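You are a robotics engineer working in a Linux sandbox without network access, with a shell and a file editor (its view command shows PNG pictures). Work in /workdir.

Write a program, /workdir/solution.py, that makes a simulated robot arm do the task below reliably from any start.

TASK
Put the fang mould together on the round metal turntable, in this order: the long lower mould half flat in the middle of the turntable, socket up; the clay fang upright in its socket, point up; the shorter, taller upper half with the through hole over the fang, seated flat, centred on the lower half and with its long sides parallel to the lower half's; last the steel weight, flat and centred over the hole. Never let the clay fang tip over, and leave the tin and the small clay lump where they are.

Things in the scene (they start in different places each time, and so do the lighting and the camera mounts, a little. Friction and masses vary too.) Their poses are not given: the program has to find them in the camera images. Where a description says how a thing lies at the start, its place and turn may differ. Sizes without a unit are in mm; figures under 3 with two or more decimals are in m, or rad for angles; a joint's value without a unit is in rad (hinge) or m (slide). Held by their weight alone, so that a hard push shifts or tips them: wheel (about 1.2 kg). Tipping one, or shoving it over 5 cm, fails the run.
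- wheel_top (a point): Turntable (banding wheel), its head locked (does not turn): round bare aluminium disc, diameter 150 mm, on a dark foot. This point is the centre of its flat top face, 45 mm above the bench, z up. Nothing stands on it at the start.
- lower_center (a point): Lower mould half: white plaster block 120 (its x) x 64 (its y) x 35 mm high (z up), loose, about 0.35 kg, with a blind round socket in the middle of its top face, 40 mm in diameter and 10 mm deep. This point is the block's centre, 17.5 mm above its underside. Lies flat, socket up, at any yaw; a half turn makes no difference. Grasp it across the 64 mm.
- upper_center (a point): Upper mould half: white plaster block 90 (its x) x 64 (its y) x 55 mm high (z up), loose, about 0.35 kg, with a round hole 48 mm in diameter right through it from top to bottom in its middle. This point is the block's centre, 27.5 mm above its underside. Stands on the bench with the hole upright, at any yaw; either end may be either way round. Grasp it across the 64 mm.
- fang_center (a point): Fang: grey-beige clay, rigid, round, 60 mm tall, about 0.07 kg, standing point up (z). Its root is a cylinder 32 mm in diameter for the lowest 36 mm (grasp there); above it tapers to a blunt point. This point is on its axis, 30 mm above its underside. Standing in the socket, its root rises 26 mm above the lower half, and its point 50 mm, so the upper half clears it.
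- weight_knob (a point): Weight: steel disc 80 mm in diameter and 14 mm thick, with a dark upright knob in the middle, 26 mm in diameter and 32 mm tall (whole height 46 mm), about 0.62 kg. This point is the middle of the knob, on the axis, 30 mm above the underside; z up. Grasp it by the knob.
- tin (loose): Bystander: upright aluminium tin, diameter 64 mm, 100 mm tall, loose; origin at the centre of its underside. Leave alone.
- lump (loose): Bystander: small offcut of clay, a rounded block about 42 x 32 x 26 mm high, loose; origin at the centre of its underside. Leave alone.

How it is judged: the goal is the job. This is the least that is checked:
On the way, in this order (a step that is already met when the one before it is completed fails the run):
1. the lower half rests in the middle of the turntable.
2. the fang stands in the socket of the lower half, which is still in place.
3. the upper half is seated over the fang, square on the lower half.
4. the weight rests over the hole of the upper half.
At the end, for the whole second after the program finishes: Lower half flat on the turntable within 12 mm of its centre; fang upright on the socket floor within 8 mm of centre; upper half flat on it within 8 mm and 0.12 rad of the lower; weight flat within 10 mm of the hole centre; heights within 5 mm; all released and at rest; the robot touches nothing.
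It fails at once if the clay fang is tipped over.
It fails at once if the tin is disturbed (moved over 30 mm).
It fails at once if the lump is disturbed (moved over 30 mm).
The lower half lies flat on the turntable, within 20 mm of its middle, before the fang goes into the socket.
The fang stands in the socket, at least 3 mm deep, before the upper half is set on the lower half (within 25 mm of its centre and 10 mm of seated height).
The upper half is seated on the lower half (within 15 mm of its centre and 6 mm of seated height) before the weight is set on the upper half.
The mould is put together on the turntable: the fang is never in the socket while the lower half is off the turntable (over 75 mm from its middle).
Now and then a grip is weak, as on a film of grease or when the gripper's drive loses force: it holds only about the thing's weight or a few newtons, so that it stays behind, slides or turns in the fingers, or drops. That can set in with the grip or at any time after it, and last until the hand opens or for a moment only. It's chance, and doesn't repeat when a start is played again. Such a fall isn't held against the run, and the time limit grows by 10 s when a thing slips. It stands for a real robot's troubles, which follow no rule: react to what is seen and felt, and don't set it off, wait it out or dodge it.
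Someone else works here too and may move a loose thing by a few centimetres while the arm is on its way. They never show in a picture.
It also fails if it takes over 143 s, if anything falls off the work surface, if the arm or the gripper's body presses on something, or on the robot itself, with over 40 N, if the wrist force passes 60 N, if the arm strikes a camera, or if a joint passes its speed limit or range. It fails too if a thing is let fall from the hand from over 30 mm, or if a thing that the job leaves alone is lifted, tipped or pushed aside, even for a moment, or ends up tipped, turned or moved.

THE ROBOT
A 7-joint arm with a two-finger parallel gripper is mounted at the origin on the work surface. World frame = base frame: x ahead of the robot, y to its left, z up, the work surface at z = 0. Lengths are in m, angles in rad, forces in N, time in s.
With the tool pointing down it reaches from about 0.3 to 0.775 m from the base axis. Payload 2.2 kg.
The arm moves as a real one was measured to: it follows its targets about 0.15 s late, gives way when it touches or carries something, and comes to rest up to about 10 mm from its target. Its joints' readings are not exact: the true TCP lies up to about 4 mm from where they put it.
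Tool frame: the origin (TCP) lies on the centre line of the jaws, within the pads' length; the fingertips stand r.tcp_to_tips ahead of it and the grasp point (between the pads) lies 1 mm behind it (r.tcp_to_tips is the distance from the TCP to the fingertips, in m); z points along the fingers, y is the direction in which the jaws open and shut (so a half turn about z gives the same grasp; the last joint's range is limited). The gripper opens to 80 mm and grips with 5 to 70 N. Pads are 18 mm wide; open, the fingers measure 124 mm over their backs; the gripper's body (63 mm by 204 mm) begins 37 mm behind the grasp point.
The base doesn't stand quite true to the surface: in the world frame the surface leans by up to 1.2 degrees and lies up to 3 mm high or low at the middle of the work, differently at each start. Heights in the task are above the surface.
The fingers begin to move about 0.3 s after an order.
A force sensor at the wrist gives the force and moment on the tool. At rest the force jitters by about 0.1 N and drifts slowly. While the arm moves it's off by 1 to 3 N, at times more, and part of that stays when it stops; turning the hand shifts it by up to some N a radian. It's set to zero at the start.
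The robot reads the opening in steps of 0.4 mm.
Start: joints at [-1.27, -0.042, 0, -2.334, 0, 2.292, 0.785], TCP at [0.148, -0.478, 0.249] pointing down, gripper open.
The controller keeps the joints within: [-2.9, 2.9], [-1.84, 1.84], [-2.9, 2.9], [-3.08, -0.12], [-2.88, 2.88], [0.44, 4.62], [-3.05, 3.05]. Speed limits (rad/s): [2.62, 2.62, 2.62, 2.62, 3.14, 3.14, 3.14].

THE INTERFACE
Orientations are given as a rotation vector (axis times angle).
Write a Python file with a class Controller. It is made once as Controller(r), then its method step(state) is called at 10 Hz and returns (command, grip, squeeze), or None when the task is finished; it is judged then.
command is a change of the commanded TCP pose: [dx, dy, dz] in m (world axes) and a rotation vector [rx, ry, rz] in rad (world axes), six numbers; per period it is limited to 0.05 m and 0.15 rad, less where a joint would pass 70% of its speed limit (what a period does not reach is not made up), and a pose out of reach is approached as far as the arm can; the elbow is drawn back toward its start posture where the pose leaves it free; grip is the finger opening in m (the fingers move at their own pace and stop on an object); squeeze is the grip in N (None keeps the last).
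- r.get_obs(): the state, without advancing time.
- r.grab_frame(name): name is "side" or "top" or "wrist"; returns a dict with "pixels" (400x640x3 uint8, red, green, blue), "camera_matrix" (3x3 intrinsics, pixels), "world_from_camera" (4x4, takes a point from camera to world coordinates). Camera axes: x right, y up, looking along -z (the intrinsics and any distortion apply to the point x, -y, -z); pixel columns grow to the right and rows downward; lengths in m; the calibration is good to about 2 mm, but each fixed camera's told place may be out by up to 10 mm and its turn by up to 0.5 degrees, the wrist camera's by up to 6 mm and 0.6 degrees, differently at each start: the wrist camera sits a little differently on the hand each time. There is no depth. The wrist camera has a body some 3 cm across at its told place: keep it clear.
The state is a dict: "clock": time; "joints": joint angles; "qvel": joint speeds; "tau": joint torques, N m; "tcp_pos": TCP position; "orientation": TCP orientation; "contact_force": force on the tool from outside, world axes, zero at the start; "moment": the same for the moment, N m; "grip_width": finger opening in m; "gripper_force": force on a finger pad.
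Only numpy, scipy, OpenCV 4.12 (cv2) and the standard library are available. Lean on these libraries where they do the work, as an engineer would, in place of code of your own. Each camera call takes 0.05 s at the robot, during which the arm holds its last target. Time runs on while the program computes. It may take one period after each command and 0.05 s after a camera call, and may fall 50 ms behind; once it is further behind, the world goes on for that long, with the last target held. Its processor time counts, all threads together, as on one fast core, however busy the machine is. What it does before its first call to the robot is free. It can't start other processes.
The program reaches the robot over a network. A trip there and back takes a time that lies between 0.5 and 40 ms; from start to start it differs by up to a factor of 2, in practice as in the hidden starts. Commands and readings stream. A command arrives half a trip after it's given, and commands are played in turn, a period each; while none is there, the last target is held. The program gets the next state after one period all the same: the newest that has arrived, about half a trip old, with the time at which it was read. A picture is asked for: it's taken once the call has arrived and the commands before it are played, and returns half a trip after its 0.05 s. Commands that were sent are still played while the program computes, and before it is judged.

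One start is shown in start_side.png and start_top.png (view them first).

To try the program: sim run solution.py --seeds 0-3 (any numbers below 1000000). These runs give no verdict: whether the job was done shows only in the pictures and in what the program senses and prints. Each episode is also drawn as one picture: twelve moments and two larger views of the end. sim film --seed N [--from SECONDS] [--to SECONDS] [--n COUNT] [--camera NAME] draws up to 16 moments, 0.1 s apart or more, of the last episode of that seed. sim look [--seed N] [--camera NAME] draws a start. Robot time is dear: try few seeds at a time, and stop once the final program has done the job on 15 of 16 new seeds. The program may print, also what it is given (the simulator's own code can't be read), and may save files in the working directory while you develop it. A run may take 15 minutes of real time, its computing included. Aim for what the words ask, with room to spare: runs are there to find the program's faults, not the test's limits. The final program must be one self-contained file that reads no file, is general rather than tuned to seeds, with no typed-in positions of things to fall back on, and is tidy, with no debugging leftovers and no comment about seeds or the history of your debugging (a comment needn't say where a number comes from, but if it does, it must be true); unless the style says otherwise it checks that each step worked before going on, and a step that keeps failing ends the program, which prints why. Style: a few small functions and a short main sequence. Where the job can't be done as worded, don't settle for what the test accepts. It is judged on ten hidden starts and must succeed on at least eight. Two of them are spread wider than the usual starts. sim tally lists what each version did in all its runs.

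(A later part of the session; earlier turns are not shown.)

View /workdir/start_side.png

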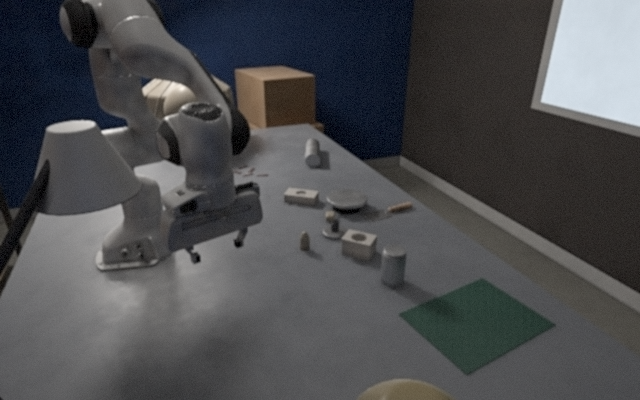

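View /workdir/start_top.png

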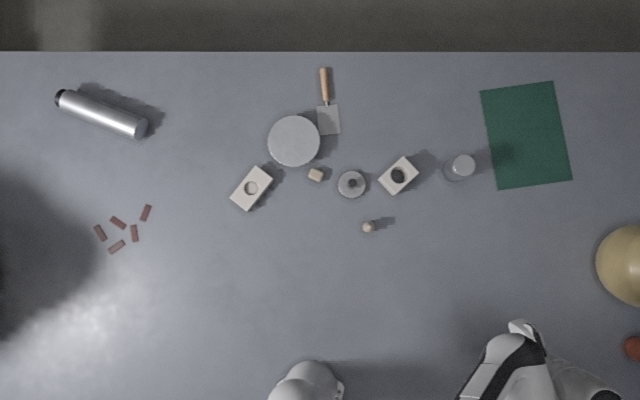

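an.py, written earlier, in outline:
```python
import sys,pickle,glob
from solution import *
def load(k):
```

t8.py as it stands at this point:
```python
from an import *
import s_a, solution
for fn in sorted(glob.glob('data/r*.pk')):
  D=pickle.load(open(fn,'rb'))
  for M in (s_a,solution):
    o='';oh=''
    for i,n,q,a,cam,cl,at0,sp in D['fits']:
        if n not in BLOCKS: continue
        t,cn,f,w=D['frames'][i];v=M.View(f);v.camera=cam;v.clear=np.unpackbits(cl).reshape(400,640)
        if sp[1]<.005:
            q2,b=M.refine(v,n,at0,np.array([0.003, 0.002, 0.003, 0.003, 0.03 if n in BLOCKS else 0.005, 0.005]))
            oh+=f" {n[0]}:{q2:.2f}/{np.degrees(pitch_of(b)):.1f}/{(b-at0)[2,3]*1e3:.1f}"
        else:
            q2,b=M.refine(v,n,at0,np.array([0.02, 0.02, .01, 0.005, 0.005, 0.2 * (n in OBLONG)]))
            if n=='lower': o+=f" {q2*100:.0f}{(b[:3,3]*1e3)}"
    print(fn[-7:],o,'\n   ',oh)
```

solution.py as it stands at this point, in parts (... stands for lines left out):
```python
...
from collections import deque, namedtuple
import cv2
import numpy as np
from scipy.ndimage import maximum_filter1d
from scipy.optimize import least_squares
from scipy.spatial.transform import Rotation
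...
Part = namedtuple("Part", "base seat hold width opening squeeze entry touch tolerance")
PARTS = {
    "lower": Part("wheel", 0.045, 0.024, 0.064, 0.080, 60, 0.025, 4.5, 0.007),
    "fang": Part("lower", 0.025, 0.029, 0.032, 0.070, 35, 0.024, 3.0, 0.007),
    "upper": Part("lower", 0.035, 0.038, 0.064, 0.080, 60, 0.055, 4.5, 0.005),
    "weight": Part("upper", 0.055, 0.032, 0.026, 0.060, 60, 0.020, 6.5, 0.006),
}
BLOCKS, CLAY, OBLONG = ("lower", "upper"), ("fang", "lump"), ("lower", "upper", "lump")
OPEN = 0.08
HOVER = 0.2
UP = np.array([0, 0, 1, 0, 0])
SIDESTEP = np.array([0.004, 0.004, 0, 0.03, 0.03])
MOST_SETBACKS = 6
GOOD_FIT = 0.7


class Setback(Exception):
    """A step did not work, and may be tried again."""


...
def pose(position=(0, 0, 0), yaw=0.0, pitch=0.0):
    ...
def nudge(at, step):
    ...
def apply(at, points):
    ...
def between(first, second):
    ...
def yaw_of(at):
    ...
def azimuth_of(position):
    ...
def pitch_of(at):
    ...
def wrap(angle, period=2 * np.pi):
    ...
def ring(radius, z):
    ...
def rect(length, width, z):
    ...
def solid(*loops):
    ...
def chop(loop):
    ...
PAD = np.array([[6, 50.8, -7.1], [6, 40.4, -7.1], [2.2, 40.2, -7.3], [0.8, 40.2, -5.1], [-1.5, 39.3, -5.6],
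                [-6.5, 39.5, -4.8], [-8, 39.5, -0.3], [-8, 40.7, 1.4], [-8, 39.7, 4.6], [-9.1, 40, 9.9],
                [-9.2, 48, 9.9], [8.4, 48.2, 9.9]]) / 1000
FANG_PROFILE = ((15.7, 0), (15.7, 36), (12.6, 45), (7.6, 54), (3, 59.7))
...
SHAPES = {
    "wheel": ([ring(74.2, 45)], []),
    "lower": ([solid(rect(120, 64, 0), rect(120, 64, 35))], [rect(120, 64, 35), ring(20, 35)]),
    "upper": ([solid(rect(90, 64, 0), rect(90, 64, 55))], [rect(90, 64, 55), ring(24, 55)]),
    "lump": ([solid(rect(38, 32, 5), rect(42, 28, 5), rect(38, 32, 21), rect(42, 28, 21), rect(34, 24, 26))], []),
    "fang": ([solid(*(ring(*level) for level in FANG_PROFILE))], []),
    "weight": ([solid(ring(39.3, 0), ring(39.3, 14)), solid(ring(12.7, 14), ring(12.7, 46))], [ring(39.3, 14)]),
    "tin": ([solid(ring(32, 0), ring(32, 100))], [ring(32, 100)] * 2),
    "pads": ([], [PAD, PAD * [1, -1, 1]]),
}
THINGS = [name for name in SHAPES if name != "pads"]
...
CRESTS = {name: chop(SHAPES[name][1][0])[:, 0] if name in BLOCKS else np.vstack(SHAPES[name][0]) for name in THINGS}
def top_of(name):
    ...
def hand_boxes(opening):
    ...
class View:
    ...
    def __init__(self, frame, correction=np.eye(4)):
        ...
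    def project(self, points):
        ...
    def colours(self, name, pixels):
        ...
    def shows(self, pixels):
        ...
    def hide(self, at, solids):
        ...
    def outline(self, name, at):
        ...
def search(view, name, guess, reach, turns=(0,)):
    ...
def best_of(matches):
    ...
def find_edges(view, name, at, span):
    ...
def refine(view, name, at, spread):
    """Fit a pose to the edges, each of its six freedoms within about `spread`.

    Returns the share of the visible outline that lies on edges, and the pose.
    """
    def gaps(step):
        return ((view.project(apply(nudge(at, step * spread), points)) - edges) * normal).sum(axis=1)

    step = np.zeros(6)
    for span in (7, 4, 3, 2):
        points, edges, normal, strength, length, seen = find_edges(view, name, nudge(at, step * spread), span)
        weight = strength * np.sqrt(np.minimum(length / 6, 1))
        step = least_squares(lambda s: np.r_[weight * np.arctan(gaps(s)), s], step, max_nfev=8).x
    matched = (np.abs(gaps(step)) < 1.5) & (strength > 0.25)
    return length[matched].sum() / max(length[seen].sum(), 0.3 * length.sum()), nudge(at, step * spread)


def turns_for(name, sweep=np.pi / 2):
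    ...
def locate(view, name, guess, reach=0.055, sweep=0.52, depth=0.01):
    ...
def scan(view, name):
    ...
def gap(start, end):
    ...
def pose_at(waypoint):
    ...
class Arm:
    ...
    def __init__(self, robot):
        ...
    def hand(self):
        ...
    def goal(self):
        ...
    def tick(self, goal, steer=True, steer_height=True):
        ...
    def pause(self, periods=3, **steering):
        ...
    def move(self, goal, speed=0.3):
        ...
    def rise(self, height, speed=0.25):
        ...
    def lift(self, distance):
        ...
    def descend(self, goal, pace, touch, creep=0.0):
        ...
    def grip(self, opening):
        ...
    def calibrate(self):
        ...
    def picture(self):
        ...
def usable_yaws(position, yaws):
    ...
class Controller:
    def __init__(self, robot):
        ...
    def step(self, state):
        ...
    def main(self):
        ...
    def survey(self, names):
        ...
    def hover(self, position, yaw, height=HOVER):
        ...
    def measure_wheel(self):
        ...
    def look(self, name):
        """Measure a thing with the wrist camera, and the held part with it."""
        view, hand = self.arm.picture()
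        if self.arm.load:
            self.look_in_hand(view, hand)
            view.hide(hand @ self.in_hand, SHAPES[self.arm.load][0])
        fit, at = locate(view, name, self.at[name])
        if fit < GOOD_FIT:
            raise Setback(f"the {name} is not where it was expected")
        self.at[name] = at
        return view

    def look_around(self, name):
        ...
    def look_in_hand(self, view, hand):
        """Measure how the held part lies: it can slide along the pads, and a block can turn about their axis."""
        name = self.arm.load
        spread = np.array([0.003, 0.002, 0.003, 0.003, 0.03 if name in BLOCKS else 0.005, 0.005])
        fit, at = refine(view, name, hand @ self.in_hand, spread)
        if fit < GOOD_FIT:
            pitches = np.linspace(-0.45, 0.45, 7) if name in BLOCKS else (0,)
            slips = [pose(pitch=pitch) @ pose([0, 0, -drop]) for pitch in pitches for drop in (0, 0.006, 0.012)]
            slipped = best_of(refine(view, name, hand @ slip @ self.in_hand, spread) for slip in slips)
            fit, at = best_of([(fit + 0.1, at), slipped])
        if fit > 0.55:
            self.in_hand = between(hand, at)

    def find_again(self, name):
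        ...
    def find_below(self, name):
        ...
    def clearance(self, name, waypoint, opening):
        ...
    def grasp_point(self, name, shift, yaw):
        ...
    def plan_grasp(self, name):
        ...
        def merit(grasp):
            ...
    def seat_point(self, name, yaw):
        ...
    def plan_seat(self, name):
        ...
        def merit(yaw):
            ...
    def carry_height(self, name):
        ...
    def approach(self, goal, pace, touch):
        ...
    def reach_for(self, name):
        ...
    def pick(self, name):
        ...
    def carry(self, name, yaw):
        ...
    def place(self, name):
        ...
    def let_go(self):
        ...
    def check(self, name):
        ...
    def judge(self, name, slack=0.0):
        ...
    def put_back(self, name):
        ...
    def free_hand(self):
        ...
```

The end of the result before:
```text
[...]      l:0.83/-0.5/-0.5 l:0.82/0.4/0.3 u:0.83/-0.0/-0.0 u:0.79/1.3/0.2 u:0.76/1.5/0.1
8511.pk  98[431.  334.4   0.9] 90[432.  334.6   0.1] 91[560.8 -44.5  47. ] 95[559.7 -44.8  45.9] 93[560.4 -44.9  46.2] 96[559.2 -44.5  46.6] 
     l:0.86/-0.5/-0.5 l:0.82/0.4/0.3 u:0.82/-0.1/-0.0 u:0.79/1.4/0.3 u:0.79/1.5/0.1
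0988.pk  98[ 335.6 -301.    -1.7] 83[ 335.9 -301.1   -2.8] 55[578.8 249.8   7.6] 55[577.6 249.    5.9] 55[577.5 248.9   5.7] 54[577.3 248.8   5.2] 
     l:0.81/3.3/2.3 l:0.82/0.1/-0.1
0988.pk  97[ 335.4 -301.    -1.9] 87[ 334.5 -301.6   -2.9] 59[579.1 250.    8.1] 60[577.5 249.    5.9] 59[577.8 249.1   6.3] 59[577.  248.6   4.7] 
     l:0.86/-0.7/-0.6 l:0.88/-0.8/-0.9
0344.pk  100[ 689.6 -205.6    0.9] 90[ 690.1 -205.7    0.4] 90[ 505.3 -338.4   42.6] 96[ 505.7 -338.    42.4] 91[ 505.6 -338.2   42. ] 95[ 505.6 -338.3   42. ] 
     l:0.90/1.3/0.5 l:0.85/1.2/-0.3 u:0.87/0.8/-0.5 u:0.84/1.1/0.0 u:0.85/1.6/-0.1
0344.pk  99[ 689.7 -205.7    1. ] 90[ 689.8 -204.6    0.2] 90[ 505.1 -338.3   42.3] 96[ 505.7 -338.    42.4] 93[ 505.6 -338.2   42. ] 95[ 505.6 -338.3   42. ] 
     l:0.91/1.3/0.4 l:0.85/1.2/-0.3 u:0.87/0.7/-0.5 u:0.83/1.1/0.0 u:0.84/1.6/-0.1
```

```bash
cd /workdir; python3 - <<'E'
s=open('solution.py').read()
def rep(a,b):
    global s
    assert a in s,a
    s=s.replace(a,b)
rep('''        if fit < GOOD_FIT:
            raise Setback(f"the {name} is not where''','''        if fit < (FAIR_FIT if np.linalg.norm((at - self.at[name])[:2, 3]) < 0.006 else GOOD_FIT):
            raise Setback(f"the {name} is not where''')
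rep('fit > 0.55','fit > FAIR_FIT')
rep('GOOD_FIT = 0.7','GOOD_FIT, FAIR_FIT = 0.7, 0.55')
open('solution.py','w').write(s)
E
sed -i 's/^        _REC\[.log.\].append/        _REC["at"]=s.at;_REC["log"].append/' devtail.py
cat solution.py devtail.py > dev.py; sim run dev.py --seeds 5-10
```

```text
seed 5: ran (79.13 s, 4.05 s of it while the program computed)
  peaks (forces smoothed over 0.04 s; joint_speed as a share of its limit): {'wrist_N': 8.72, 'joint_speed': 0.28}
  printed:
    room lower (np.float64(0.0), 0) 0.202
    contact True 1.1 [-0.2 -0.1  1.1]
    lower seated, 0.7 mm off centre
    room fang (0, 0) 0.023
    contact True -1.5 [ 0.2  0.1 -1.5]
    fang seated, 3.1 mm off centre
    room upper (np.float64(0.0), 0) 0.089
    contact True -2.6 [ 0.1  0.5 -2.6]
    upper seated, 0.8 mm off centre
    room weight (0, 0) 0.067
    contact True -1.4 [ 0.5  0.1 -1.4]
    weight seated, 1.1 mm off centre
    The mould is put together.
    data/r1799220261038646767.pk
seed 6: ran (89.65 s, 5.4 s of it while the program computed)
  peaks (forces smoothed over 0.04 s; joint_speed as a share of its limit): {'wrist_N': 9.21, 'joint_speed': 0.3}
  printed:
    room lower (np.float64(0.036000000000000004), 0) 0.011
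    contact True -0.2 [-0.5 -0.1 -0.2]
    lower seated, 0.3 mm off centre
    room fang (0, 0) 0.013
    contact True 0.5 [0.2 0.1 0.5]
    fang seated, 0.8 mm off centre
    room upper (np.float64(0.0), 0) 0.027
    49.0 s, upper: it slides in the fingers
    room upper (np.float64(0.0), 0) 0.025
    contact True 1.5 [0.4 0.1 1.5]
    upper seated, 0.6 mm off centre
    room weight (0, 0) 0.037
    contact True -1.1 [ 0.6  0.6 -1.1]
    weight seated, 1.6 mm off centre
    The mould is put together.
    data/r1799220261637196846.pk
seed 7: ran (83.54 s, 4.07 s of it while the program computed)
  peaks (forces smoothed over 0.04 s; joint_speed as a share of its limit): {'wrist_N': 7.05, 'joint_speed': 0.26}
  printed:
    room lower (np.float64(0.0), 0) 0.078
    contact True 2.2 [0.4 0.1 2.2]
    lower seated, 2.1 mm off centre
    room fang (0, 0) 0.055
    contact True -0.9 [ 0.4 -0.1 -0.9]
    fang seated, 0.8 mm off centre
    room upper (np.float64(0.0), 0) 0.052
    contact True 0.7 [0.9 0.4 0.7]
    upper seated, 1.9 mm off centre
    room weight (0, 0) 0.145
    contact True -2.3 [ 1.1  0.5 -2.3]
    weight seated, 0.7 mm off centre
    The mould is put together.
    data/r1799220261603362361.pk
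seed 8: ran (124.72 s, 9.65 s of it while the program computed)
  peaks (forces smoothed over 0.04 s; joint_speed as a share of its limit): {'wrist_N': 4.91, 'joint_speed': 0.39}; upsets: ['lower was moved 16 mm at 12.0 s']
  printed:
    room lower (np.float64(0.0), 0) 0.015
    13.1 s, lower: it has been moved
    room lower (np.float64(0.0), 0) 0.015
    contact True -0.5 [-0.3 -0.1 -0.5]
    lower seated, 0.6 mm off centre
    room fang (0, 0) 0.081
    contact True -0.8 [-0.1 -0.2 -0.8]
    fang seated, 0.6 mm off centre
    room upper (np.float64(0.032), 0) 0.01
    60.8 s, upper: it slides in the fingers
    room upper (np.float64(0.032), 0.004) 0.012
    75.1 s, upper: it slides in the fingers
    room upper (np.float64(0.032), 0) 0.011
    89.5 s, upper: it slides in the fingers
    room upper (np.float64(0.032), 0) 0.01
    103.8 s, upper: it slides in the fingers
    room upper (np.float64(0.032), 0.004) 0.011
    118.2 s, upper: it slides in the fingers
    Giving up on the upper: too many setbacks.
    data/r1799220261489164850.pk
seed 9: ran (93.94 s, 4.32 s of it while the program computed)
  peaks (forces smoothed over 0.04 s; joint_speed as a share of its limit): {'wrist_N': 6.24, 'joint_speed': 0.31}; upsets: ['lower was moved 22 mm at 13.3 s']
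  printed:
    room lower (np.float64(-0.048), 0.004) 0.011
    14.4 s, lower: it has been moved
    room lower (np.float64(-0.024), 0) 0.011
    contact True 0.2 [0.6 0.6 0.2]
    lower seated, 2.6 mm off centre
    room fang (0, 0) 0.093
    contact True -2.3 [ 0.2 -0.  -2.3]
    fang seated, 2.3 mm off centre
    room upper (np.float64(0.0), 0) 0.095
    contact True 0.8 [0.4 0.3 0.8]
    upper seated, 2.3 mm off centre
    room weight (0, 0) 0.073
    contact True -3.2 [ 0.3  0.3 -3.2]
    weight seated, 2.3 mm off centre
    The mould is put together.
    data/r1799220329025397185.pk
seed 10: ran (73.79 s, 3.99 s of it while the program computed)
  peaks (forces smoothed over 0.04 s; joint_speed as a share of its limit): {'wrist_N': 6.25, 'joint_speed': 0.29}
  printed:
    room lower (np.float64(0.0), 0) 0.055
    contact True -0.1 [-0.3 -0.  -0.1]
    lower seated, 1.4 mm off centre
    room fang (0, 0) 0.011
    contact True -0.2 [-0.4 -0.  -0.2]
    fang seated, 1.1 mm off centre
    room upper (np.float64(0.0), 0) 0.034
    contact True 1.2 [0.7 0.  1.2]
    upper seated, 1.5 mm off centre
    room weight (0, 0) 0.056
    contact True -2.9 [ 1.3  0.  -2.9]
    weight seated, 1.0 mm off centre
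    The mould is put together.
    data/r1799220332076763498.pk
seed 5 drawn, picture: /workdir/pics/film_35_5.png
seed 6 drawn, picture: /workdir/pics/film_35_6.png
seed 7 drawn, picture: /workdir/pics/film_35_7.png
seed 8 drawn, picture: /workdir/pics/film_35_8.png
seed 9 drawn, picture: /workdir/pics/film_35_9.png
seed 10 drawn, picture: /workdir/pics/film_35_10.png
6 run
```

```bash
cd /workdir; python3 an.py log 6846 47 51; python3 an.py fit 6846 43 50; cp m.png m2.png; python3 an.py log 4850 58.5 62; python3 an.py fit 4850 54 76;python3 -c "
import cv2,numpy as np
cv2.imwrite('m.png',np.vstack([cv2.imread('m2.png'),cv2.imread('m.png')]))"
```

View /workdir/m.png

```text
47.0 pick.reach_for.approach.descend z47.5 [-0.4 -0.2  8.1] [-0.1 -0.1 -0.2] w80.1 g0 
47.1 pick.reach_for.approach.descend.pause z45.1 [-0.3 -0.2  5.7] [ 0.1 -0.2 -0.1] w80.1 g0 
47.2 pick.reach_for.approach.descend.pause z42.7 [-0.3 -0.1  3.3] [-0.4  0.2 -0.4] w80.1 g0 
47.3 pick.reach_for.approach.descend.pause z41.4 [-0.   0.   1.9] [-0.1 -0.1 -0.3] w80.1 g0 
47.4 pick.grip              z41.4 [0.4 0.1 1.9] [-0.5  0.3  0. ] w80.1 g0 
47.5 pick.grip              z41.6 [0.8 0.  2.2] [-0.3  0.6  0. ] w80.1 g0 
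47.6 pick.grip              z41.6 [ 0.8 -0.1  2.2] [-0.3  0.2  0. ] w80.1 g0 
47.7 pick.grip              z41.6 [ 0.8 -0.1  2.2] [ 0.1  0.1 -0. ] w80.1 g0 
47.8 pick.grip              z41.6 [ 0.8 -0.1  2.1] [-0.2  0.3 -0. ] w75.2 g0 
47.9 pick.grip              z41.5 [ 0.8 -0.1  2.1] [-0.   0.2 -0. ] w65.8 g0 
48.0 pick.grip              z41.5 [ 0.8 -0.2  2.1] [-0.2  0.   0.4] w63.5 g60 
48.1 pick.lift.rise.move    z41.5 [ 0.8 -0.2  0.7] [-0.3  0.2  0.5] w63.5 g60 upper
48.2 pick.lift.rise.move    z41.5 [ 0.8 -0.2 -2.9] [-0.4  0.3  0.7] w63.9 g14 upper
48.3 pick.lift.rise.move    z41.6 [ 0.9 -0.2 -7.8] [-1.1 -0.1 -0.8] w63.9 g14 upper
48.4 pick.lift.rise.move    z42.7 [  1.3  -0.5 -11.8] [-0.8  0.5 -2.2] w63.9 g14 upper
48.5 pick.lift.rise.move    z45.7 [  2.7  -0.7 -12.4] [-0.7  0.3 -1. ] w63.9 g14 upper
48.6 pick.lift.rise.move    z50.7 [ 4.2 -0.8 -8.7] [-0.1  0.7 -2.5] w63.9 g14 upper
48.7 pick.pause             z55.7 [ 4.7 -0.6 -3.7] [-0.3  0.1 -2.9] w63.5 g60 upper
48.8 pick.pause             z58.1 [ 3.5  0.1 -1.4] [-0.5  0.1 -3.7] w63.5 g60 upper
48.9 pick.pause             z58.3 [ 1.5  0.5 -1.1] [-0.5  0.2 -3.9] w63.5 g60 upper
49.0 free_hand.put_back.descend z57.9 [-0.7  0.7  0.5] [-0.2  0.5 -3.8] w63.5 g60 upper
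49.7 free_hand.put_back.descend z58.4 [-1.8  0.3  5. ] [-0.3  0.4 -3.7] w63.5 g60 upper
49.8 free_hand.put_back.descend z58.4 [-2.   0.3  8.9] [-0.5  0.3 -3.4] w63.5 g60 upper
49.9 free_hand.put_back.descend z58.2 [-2.2  0.3 10.2] [-0.3  0.5 -3.4] w63.5 g60 upper
50.0 free_hand.put_back.descend z57.2 [-3.2  0.4 11. ] [-0.2  0.2 -3.3] w63.5 g60 upper
50.1 free_hand.put_back.descend z55.2 [-4.2  0.5 11. ] [-0.4  0.6 -3.6] w63.5 g60 upper
50.2 free_hand.put_back.descend z54.0 [-4.7  0.6 11.5] [-1.1  0.3  0. ] w63.5 g60 upper
50.3 free_hand.put_back.descend z54.1 [-4.6  0.5 13.1] [-0.7  0.6 -0.3] w63.5 g60 upper
50.4 free_hand.let_go.grip  z53.9 [-4.6  0.7 12.9] [-1.3  0.7  1.2] w63.5 g60 
50.5 free_hand.let_go.grip  z53.8 [-4.6  0.7 12.8] [-1.3  0.7  2.2] w63.5 g60 
50.6 free_hand.let_go.grip  z54.0 [-4.4  0.6 13. ] [-0.7  0.5  0.2] w63.5 g60 
50.7 free_hand.let_go.grip  z54.0 [-4.3  0.5 13. ] [-0.9  0.2  0. ] w63.5 g60 
50.8 free_hand.let_go.grip  z54.1 [-4.2  0.5 13.1] [ 0.   0.1 -0.3] w68.4 g0 
50.9 free_hand.let_go.grip  z54.3 [-3.9  0.4 13.3] [-0.1  0.4 -0.2] w77.1 g0 
51.0 free_hand.let_go.grip  z54.3 [-3.8  0.3 13.3] [-0.2  0.   0.1] w79.8 g0 
44.1 upper   q0.98 [617.8 -52.8   5.4] yaw 117.7 pitch -0.1  [ 1.  -1.4  5.1]
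44.1 lump    q0.42 [659.8  30.6   5.3] yaw -33.2 pitch -0.0  [-1.3  0.6 -0.1]
45.8 upper   q0.78 [617.4 -53.2   4.6] yaw 117.6 pitch -0.4  [-0.4  0.8 -0.8]
49.0 upper   q0.50 [617.7 -52.4  18.3] yaw -62.4 pitch -2.0 held [ 0.3 -0.1 -2.6]
49.0 upper   q0.52 [625.8 -65.5  23.3] yaw -62.7 pitch -26.5 held [ 0.9  1.  -1. ]
49.0 upper   q0.41 [625.1 -66.9  18.6] yaw -62.7 pitch -24.6 held [-1.   1.9 -0.4]
49.0 upper   q0.30 [627.1 -70.3  14.2] yaw -62.7 pitch -24.3 held [-0.3  0.8  0.7]
49.0 upper   q0.35 [623.2 -62.9  21.9] yaw -62.6 pitch -18.3 held [ 0.7 -1.  -0.5]
49.0 upper   q0.42 [622.4 -61.6  14.5] yaw -62.7 pitch -16.7 held [-1.   1.9 -2.1]
49.0 upper   q0.41 [623.4 -63.2  12.9] yaw -62.6 pitch -15.3 held [-0.9  1.8  2. ]
49.0 upper   q0.44 [618.1 -53.9  21. ] yaw -62.5 pitch -6.2 held [-2.   3.2 -0.2]
49.0 upper   q0.48 [622.4 -59.7  14.2] yaw -62.5 pitch -11.2 held [ 1.8 -1.7 -1.1]
49.0 upper   q0.38 [621.  -59.1  11.7] yaw -62.5 pitch -8.1 held [ 0.1 -0.4  2.3]
49.0 upper   q0.50 [617.7 -52.4  18.3] yaw -62.4 pitch -2.0 held [ 0.3 -0.1 -2.6]
49.0 upper   q0.53 [616.7 -51.1  12.2] yaw -62.5 pitch 0.7 held [-0.8  1.2 -2.7]
49.0 upper   q0.95 [616.4 -50.4   9.1] yaw -62.5 pitch 2.1 held [-1.2  1.9  0.1]
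49.0 upper   q0.40 [615.6 -47.2  19.6] yaw -62.5 pitch 7.7 held [ 0.7  0.2 -1.8]
49.0 upper   q0.95 [616.3 -50.3   9.1] yaw -62.5 pitch 2.2 held [ 1.8 -3.8 -6.4]
49.0 upper   q0.95 [616.3 -50.3   9.1] yaw -62.5 pitch 2.2 held [ 2.1 -4.5 -0.5]
49.0 upper   q0.44 [612.2 -42.3  17.3] yaw -62.2 pitch 13.9 held [-0.3  0.4 -5.5]
49.0 upper   q0.44 [611.8 -41.2  16.5] yaw -62.3 pitch 14.5 held [ 0.1 -0.2 -0.5]
49.0 upper   q0.20 [611.6 -41.1  10.7] yaw -62.2 pitch 16.3 held [ 0.7 -1.6 -0.6]
49.0 upper   q0.29 [609.7 -37.9  25.2] yaw -62.2 pitch 25.9 held [-0.4  0.2  0.4]
49.0 upper   q0.25 [609.  -36.1  19.8] yaw -62.2 pitch 24.9 held [ 0.1 -0.3  0.3]
49.0 upper   q0.52 [606.2 -31.7  12.2] yaw -62.5 pitch 22.8 held [-1.5  1.8 -1.9]
58.6 pick.reach_for.approach.descend z49.1 [-2.   0.9  6.4] [ 2.  -0.1  0.4] w80.1 g0 
58.7 pick.reach_for.approach.descend z47.2 [-1.1  0.7  5.9] [ 2.4  0.  -0.4] w80.1 g0 
58.8 pick.reach_for.approach.descend z45.4 [-0.4  0.4  5.9] [ 3.1 -0.4  0.2] w80.1 g0 
58.9 pick.reach_for.approach.descend.pause z43.6 [-0.1  0.1  4.1] [2.4 0.2 0. ] w80.1 g0 
59.0 pick.reach_for.approach.descend.pause z42.0 [ 0.1 -0.1  2.5] [2.6 0.1 0.2] w80.1 g0 
59.1 pick.reach_for.approach.descend.pause z40.6 [ 0.1 -0.2  1.1] [ 2.6  0.2 -0.7] w80.1 g0 
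59.2 pick.grip              z40.2 [ 0.3 -0.2  0.7] [ 2.2  0.1 -0.2] w80.1 g0 
59.3 pick.grip              z40.4 [ 0.5 -0.2  0.8] [2.5 0.  0.5] w80.1 g0 
59.4 pick.grip              z40.4 [ 0.6 -0.2  0.9] [2.4 0.3 0.2] w80.1 g0 
59.5 pick.grip              z40.4 [ 0.6 -0.2  0.9] [2.3 0.1 0.2] w80.1 g0 
59.6 pick.grip              z40.4 [ 0.6 -0.2  0.9] [ 2.3  0.2 -0.1] w76.7 g0 
59.7 pick.grip              z40.4 [ 0.6 -0.2  0.9] [ 2.4  0.3 -0. ] w67.7 g0 
59.8 pick.grip              z40.4 [ 0.6 -0.2  0.9] [ 2.6 -0.2  0. ] w63.5 g60 
59.9 pick.lift.rise.move    z40.4 [ 0.6 -0.2 -0.4] [ 2.2 -0.1  0.1] w63.5 g60 upper
60.0 pick.lift.rise.move    z40.4 [ 0.6 -0.2 -4.1] [2.3 0.2 0.2] w63.5 g60 upper
60.1 pick.lift.rise.move    z40.5 [ 0.7 -0.2 -9. ] [ 2.7  0.3 -1.7] w63.5 g60 upper
60.2 pick.lift.rise.move    z41.0 [  0.8  -0.4 -13.5] [ 2.7  0.  -3.7] w63.5 g60 upper
60.3 pick.lift.rise.move    z43.3 [  1.6  -0.9 -14.9] [ 1.8 -0.1 -3.9] w63.5 g60 upper
60.4 pick.lift.rise.move    z48.1 [  3.5  -1.6 -11.4] [ 2.5  0.1 -4. ] w63.5 g60 upper
60.5 pick.pause             z53.8 [ 5.1 -2.1 -5.7] [ 2.6  0.  -3.1] w63.5 g60 upper
60.6 pick.pause             z57.8 [ 5.2 -1.9 -1.8] [ 3.   0.  -2.6] w63.5 g60 upper
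60.7 pick.pause             z59.1 [ 3.9 -1.3 -0.4] [ 2.   0.  -3.3] w63.5 g60 upper
60.8 free_hand.put_back.descend z58.7 [ 1.5 -0.4  1.2] [ 2.5  0.3 -3. ] w63.5 g60 upper
61.4 free_hand.put_back.descend z58.2 [-0.6  0.3  2.7] [ 2.5  0.1 -3.2] w63.5 g60 upper
61.5 free_hand.put_back.descend z58.1 [-0.9  0.4  6.6] [ 2.7  0.4 -3.3] w63.5 g60 upper
61.6 free_hand.put_back.descend z57.8 [-1.4  0.6 10.3] [ 2.1  0.1 -3.3] w63.5 g60 upper
61.7 free_hand.put_back.descend z57.1 [-2.1  0.9 12.7] [ 2.5  0.2 -3.3] w63.5 g60 upper
61.8 free_hand.put_back.descend z55.4 [-3.5  1.5 12.5] [ 2.5  0.  -3. ] w63.5 g60 upper
61.9 free_hand.put_back.descend z52.8 [-4.6  1.9 11.4] [ 2.1 -0.6 -3.5] w63.5 g60 upper
55.1 upper   q0.93 [ 622.5 -250.6    3.6] yaw 5.9 pitch 0.2  [1.  0.1 3.6]
55.1 weight  q0.73 [ 428.4 -311.6    3.7] yaw -0.0 pitch 0.1  [-0.6 -0.2  0.1]
55.1 tin     q0.67 [ 604.3 -376.     2.8] yaw 0.0 pitch -0.0  [-0.2 -1.5 -0.8]
57.6 upper   q0.89 [ 623.4 -250.5    3.3] yaw 6.0 pitch 0.5  [-1.5 -1.  -0.3]
60.8 upper   q0.62 [ 624.3 -250.9   21.4] yaw 5.8 pitch -0.2 held [-0.7  0.1  0.6]
60.8 upper   q0.66 [ 644.6 -247.9   11. ] yaw 6.2 pitch -26.7 held [0.2 1.2 0.5]
60.8 upper   q0.36 [ 646.7 -250.4    3.9] yaw 6.2 pitch -26.6 held [-0.4 -1.6 -1.3]
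60.8 upper   q0.53 [ 647.9 -249.7   -1.2] yaw 6.1 pitch -26.6 held [-1.9 -1.1 -1. ]
60.8 upper   q0.78 [ 637.1 -249.6   12. ] yaw 6.1 pitch -18.4 held [-0.4  0.2 -1. ]
60.8 upper   q0.74 [ 636.9 -250.1    3.9] yaw 6.0 pitch -17.5 held [-2.4 -0.5 -3.4]
60.8 upper   q0.36 [ 640.6 -248.9    1.2] yaw 6.2 pitch -18.6 held [-0.6  0.5 -0.4]
60.8 upper   q0.66 [ 625.2 -250.8   15.9] yaw 5.9 pitch -8.3 held [-5.8 -0.4 -0.5]
60.8 upper   q0.72 [ 633.6 -251.8   12.3] yaw 6.0 pitch -10.7 held [ 1.7 -1.4  1.8]
60.8 upper   q0.51 [ 633.8 -251.7    5.3] yaw 6.0 pitch -9.7 held [ 0.9 -1.5  0.6]
60.8 upper   q0.62 [ 624.3 -250.9   21.4] yaw 5.8 pitch -0.2 held [-0.7  0.1  0.6]
60.8 upper   q0.62 [ 624.2 -250.8   21.1] yaw 5.7 pitch -0.3 held [-0.8  0.2  6.2]
60.8 upper   q0.49 [ 624.5 -251.     9.7] yaw 6.0 pitch -0.4 held [-0.7  0.   0.9]
60.8 upper   q0.42 [ 622.  -251.8   21.3] yaw 5.8 pitch 6.5 held [ 2.3 -0.3 -4.8]
60.8 upper   q0.40 [ 620.9 -252.2   18.3] yaw 5.7 pitch 6.0 held [ 1.9 -0.6 -1.9]
60.8 upper   q0.39 [ 619.2 -252.7   15.4] yaw 5.7 pitch 7.3 held [ 1.  -1.   1.1]
60.8 upper   q0.03 [ 615.4 -251.6   32.4] yaw 5.9 pitch 16.0 held [0.  0.4 0.3]
60.8 upper   q0.11 [ 615.4 -252.3   27.1] yaw 5.9 pitch 15.9 held [ 1.7 -0.2  0.7]
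60.8 upper   q0.15 [ 612.3 -252.2   21. ] yaw 5.9 pitch 16.4 held [0.3 0.2 0.4]
60.8 upper   q0.09 [ 612.5 -251.6   38. ] yaw 5.8 pitch 25.3 held [ 0.6  0.6 -0.7]
60.8 upper   q0.20 [ 610.4 -252.2   33.3] yaw 5.8 pitch 24.8 held [1.  0.3 0.1]
60.8 upper   q0.19 [ 607.5 -252.6   28.6] yaw 5.8 pitch 24.9 held [0.7 0.2 0.7]
67.3 upper   q0.86 [ 620.8 -250.1    2.6] yaw 5.8 pitch 0.2  [ 1.  -0.8  2.6]
67.3 upper   q0.50 [ 636.9 -249.1   43.4] yaw 5.8 pitch -0.0  [ 0.3  0.1 -3.9]
67.3 upper   q0.60 [ 645.5 -283.1   90.4] yaw -84.4 pitch -0.0  [ 1.7 -1.4  9.3]
69.4 upper   q0.90 [ 621.8 -250.5    4.5] yaw 5.7 pitch 0.0  [ 1.  -0.4  1.9]
69.4 weight  q0.84 [ 428.7 -312.1    4.1] yaw -0.0 pitch -0.0  [ 0.3 -0.5 -0.4]
69.4 tin     q0.69 [ 604.3 -376.1    2.8] yaw -0.0 pitch -0.1  [-1.4 -1.7 -1.7]
72.1 upper   q0.87 [ 622.7 -250.2    3.2] yaw 5.7 pitch 0.4  [-1.6 -0.9 -1.3]
75.1 upper   q0.67 [ 621.3 -247.    20. ] yaw 5.9 pitch -0.6 held [-1.7 -0.2 -0.7]
75.1 upper   q0.68 [ 641.6 -245.1    8.6] yaw 6.0 pitch -27.2 held [-0.9 -0.1 -1.7]
75.1 upper   q0.44 [ 642.6 -244.     3.1] yaw 6.0 pitch -26.1 held [-2.5  0.8 -1.8]
75.1 upper   q0.54 [ 646.7 -244.9   -0.9] yaw 6.1 pitch -27.6 held [-1.  -0.3 -0.4]
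75.1 upper   q0.68 [ 634.2 -245.7   12.1] yaw 6.0 pitch -17.9 held [-1.2 -0.  -0.7]
75.1 upper   q0.82 [ 634.6 -245.6    6.8] yaw 6.1 pitch -16.1 held [-2.7 -0.  -0.2]
75.1 upper   q0.28 [ 637.3 -245.4   -1.1] yaw 5.9 pitch -18.0 held [-1.8  0.1 -2.5]
75.1 upper   q0.69 [ 631.7 -246.    16.6] yaw 6.1 pitch -8.8 held [2.8 0.3 0.3]
75.1 upper   q0.70 [ 630.1 -248.3   11.8] yaw 6.1 pitch -9.4 held [ 0.2 -2.   1.4]
75.1 upper   q0.39 [ 629.9 -245.4    2.6] yaw 6.0 pitch -9.7 held [-1.   0.9 -1.8]
75.1 upper   q0.67 [ 621.3 -247.    20. ] yaw 5.9 pitch -0.6 held [-1.7 -0.2 -0.7]
75.1 upper   q0.20 [ 621.6 -247.    15.3] yaw 5.7 pitch -1.0 held [-1.4 -0.1  0.5]
75.1 upper   q0.44 [ 621.6 -247.1    7.6] yaw 5.7 pitch -0.8 held [-1.5 -0.1 -1.1]
75.1 upper   q0.36 [ 619.3 -248.    21.4] yaw 5.7 pitch 7.1 held [ 1.6 -0.6 -4.7]
75.1 upper   q0.39 [ 618.3 -248.    19.3] yaw 5.7 pitch 7.3 held [ 1.4 -0.5 -0.8]
75.1 upper   q0.41 [ 615.8 -247.6   15.1] yaw 5.7 pitch 8.8 held [-0.3  0.   0.9]
75.1 upper   q0.17 [ 614.5 -248.1   30.2] yaw 5.6 pitch 16.6 held [ 1.1 -0.4 -1.8]
75.1 upper   q0.18 [ 613.5 -247.6   28.8] yaw 5.6 pitch 16.3 held [1.9 0.4 2.5]
75.1 upper   q0.28 [ 612.  -248.    21.5] yaw 5.6 pitch 16.0 held [2.  0.2 0.9]
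75.1 upper   q0.16 [ 610.1 -249.3   37.7] yaw 5.4 pitch 24.9 held [ 0.2 -1.3 -1. ]
75.1 upper   q0.18 [ 608.2 -247.2   34.3] yaw 5.5 pitch 24.7 held [0.8 1.1 1. ]
75.1 upper   q0.17 [ 604.6 -248.7   27.6] yaw 5.5 pitch 25.2 held [-0.2 -0.1 -0.3]
```

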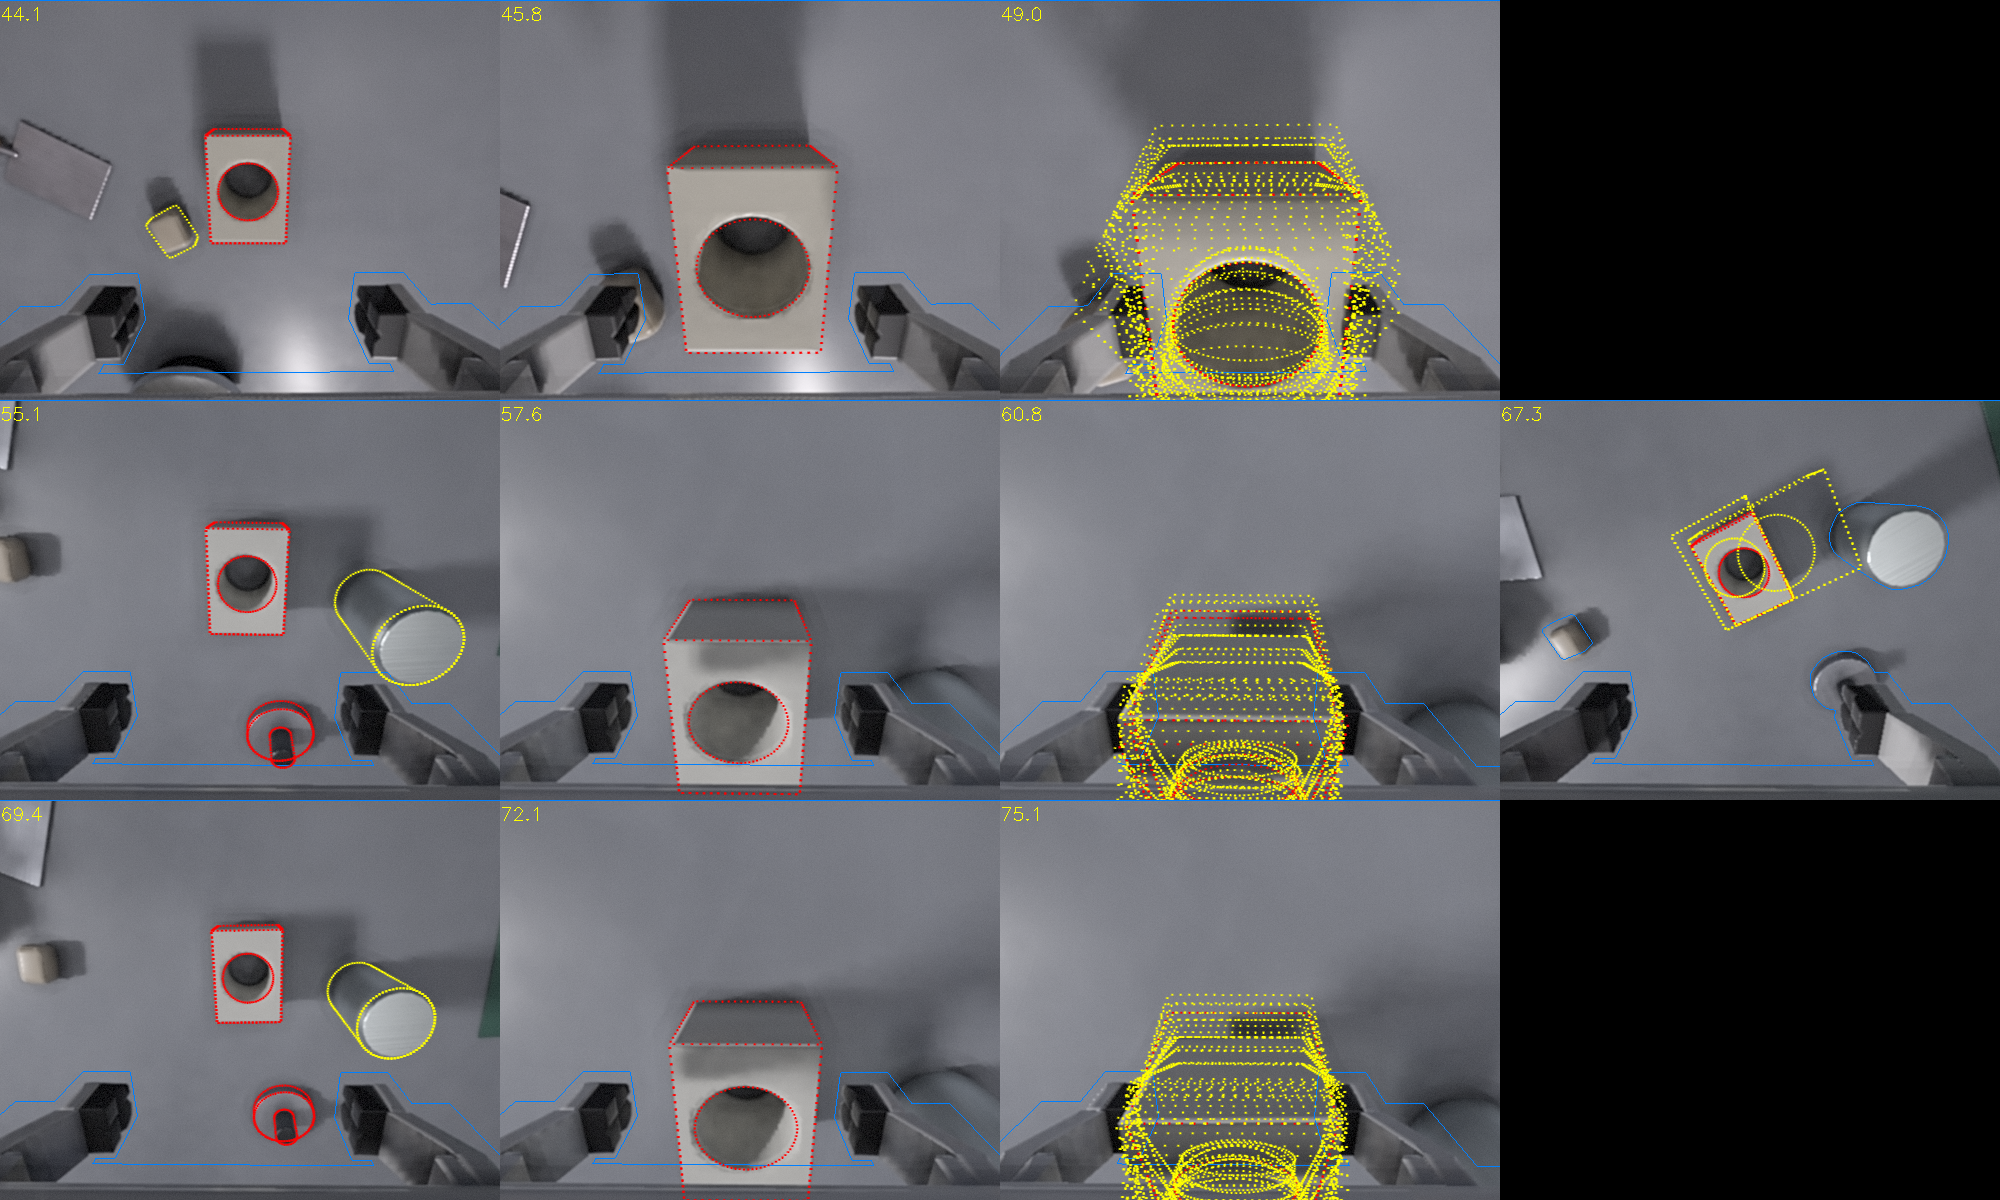

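```bash
cd /workdir; python3 - <<'E'
s=open('solution.py').read()
def rep(a,b):
    global s
    assert a in s,a
    s=s.replace(a,b)
rep('max(length[seen].sum(), 0.3 * length.sum())','max(length[seen].sum(), min(0.3 * length.sum(), 200))')
rep('(fit + 0.1, at)','(fit + 0.15, at)')
open('solution.py','w').write(s)
E
cat > t10.py <<'E'
from an import *
import solution as S
files=sorted(glob.glob('data/r*.pk'))[2:]
DD=[pickle.load(open(fn,'rb')) for fn in files]
def view(D,rec):
    i,n,q,a,cam,cl,at0,sp=rec
    t,cn,f,w=D['frames'][i];v=View(f);v.camera=cam;v.clear=np.unpackbits(cl).reshape(400,640);return t,v
for fn,D in zip(files,DD):
    o='';seen=set();at={};ob=''
    for rec in D['fits']:
        i,n,q,a,cam,cl,at0,sp=rec
        if n=='pads': continue
        t,v=view(D,rec)
        if sp[1]<.005:
            if i in seen: continue
            seen.add(i);q2,b=refine(v,n,at0,sp);o+=f' {n[0]}{q2*100:.0f}/{np.degrees(pitch_of(b)-pitch_of(at0)):.0f}'
        elif q>.6:
            at[n]=a
            if n in PARTS and PARTS[n].base in at and i not in seen and sp[2]>.005:
                B=PARTS[n].base;l=between(at[B],a)
                if np.linalg.norm(l[:2,3])<.01 and abs(l[2,3]-PARTS[n].seat)<.01:
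                    v.hide(a,SHAPES[n][0]);q2,b=locate(v,B,at[B],depth=.001);ob+=f' {B} {q2:.2f}{(b-at[B])[:3,3]*1e3}'
    print(fn[-7:],o,'\n     ',ob)
for L in (SHAPES['lump'][0][0],solid(rect(32,30,6),rect(40,22,6),rect(32,30,20),rect(40,22,20),rect(32,22,25),rect(32,22,1)),solid(rect(34,31,5),rect(41,24,5),rect(34,31,21),rect(41,24,21),rect(34,24,25.5),rect(34,24,.5)),solid(rect(30,31,6),rect(41,20,6),rect(30,31,19),rect(41,20,19),rect(30,20,25.5),rect(30,20,.5))):
    SHAPES['lump']=([L],[]);Q=[]
    for D in DD:
        for rec in D['fits']:
            if rec[1]=='lump':
                t,v=view(D,rec);Q.append(locate(v,'lump',rec[6],depth=.001)[0])
    print(np.array(Q)*100)
E
python3 t10.py
```

```text
7504.pk  l84/1 l87/0 f87/-0 f78/0 f88/0 u84/0 u86/-0 u86/-0 w81/-0 w94/-0 w93/-0 
       wheel 0.99[0.1 0.  0.4] lower 0.97[-1.2  1.2 -0.4] lower 0.04[-30.6   5.8  -0. ] upper 0.96[-0.6  0.3 -0.2]
8511.pk  l86/-0 l82/1 f90/-0 f89/0 f78/-0 u82/0 u79/0 u76/0 w86/-0 w75/-0 w87/-0 
       wheel 0.96[-0.4  0.3  0.7] lower 0.90[0.3 0.4 0.4] lower 0.04[-24.2  -9.9  -0. ] upper 0.96[ 1.6  0.3 -0.4]
0988.pk  l88/-0 l81/-2 
      
0344.pk  l88/2 l85/-0 f83/-0 f75/0 f86/0 u86/1 u83/0 u84/0 w84/-0 w86/-0 w90/-0 
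       wheel 0.99[-0.1  0.3  0.5] lower 0.99[-1.2  0.4 -0.4] lower 0.04[-31.    6.8  -0. ] upper 0.92[-0.6 -0.2  0.1]
6767.pk  l88/-0 l88/-0 f88/-0 f75/-0 f88/0 u77/-0 u77/-0 u75/0 w82/-0 w84/0 w86/0 
       wheel 1.00[-0.  -0.1 -0.6] lower 0.00[-18.  -22.8   0. ] upper 1.00[ 0.5  0.2 -0.9]
4850.pk  l85/0 l83/0 f92/0 f84/0 f95/0 u98/1 u98/0 u98/0 u96/0 u98/0 
       wheel 1.00[ 0.1  0.4 -0. ] lower 1.00[-1.1 -0.5 -0.5]
2361.pk  l82/-1 l85/2 f93/-0 f71/0 f93/0 u77/-0 u76/2 u78/-0 w85/-0 w77/0 w78/0 
       wheel 1.00[0.1 0.3 0. ] lower 0.93[ 0.3  0.4 -0.2] lower 0.04[-14.4 -27.4  -0. ] upper 0.91[-0.4 -0.3 -1.3]
6846.pk  l96/-1 l100/1 f96/-0 f92/0 f86/-0 u50/-2 u90/1 u79/-0 u81/0 w77/-0 w75/0 w84/0 
       wheel 0.89[0.3 0.  0.7] lower 0.99[-1.1 -0.1  0.1] lower 0.00[-22.8 -26.4   0. ] upper 0.79[-1.  -0.3 -0.1]
7185.pk  l87/1 l88/0 f84/-0 f70/0 f99/-0 u81/1 u78/-0 u79/0 w77/0 w82/0 w78/0 
       wheel 0.98[-0.2  0.2 -0.1] lower 1.00[0.6 0.8 0.1] lower 0.00[-12.  -28.8   0. ] upper 0.95[ 0.1 -0.3 -0.4]
3498.pk  l82/1 l82/0 f89/-0 f91/0 f91/-0 u80/2 u76/-0 u78/0 w86/-0 w77/-0 w73/-0 
       wheel 0.98[-0.2 -0.4  0.1] lower 0.90[-0.2  0.6 -0.1] lower 0.07[-30.1 -10.3  -0. ] upper 0.97[ 0.9  0.5 -0.1]
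[55.1 87.6 85.8 51.5 68.2 23.6 65.2 83.9 48.  74.3 67.2 66.4 54.3 66.9 43.  44.3 67.  54.2 71.8 68.6 57.3]
[ 74.1  80.   70.2  81.4  88.8  21.5  74.4  73.1  95.4  76.7 100.  100.   83.5 100.   91.1  81.4  82.6 100.   91.7  97.4 100. ]
[ 71.3  91.   97.3  72.8  85.1  22.9  72.5  97.   70.6  73.2  72.8 100.   65.4  98.2  67.   60.8  76.1  56.8  92.9  81.9  97.7]
[ 74.5  79.5  87.   83.2  82.6  28.2  69.7  67.7  94.5  93.  100.  100.   80.1 100.   87.9  87.1  85.2  95.7  97.6  96.4 100. ]
```

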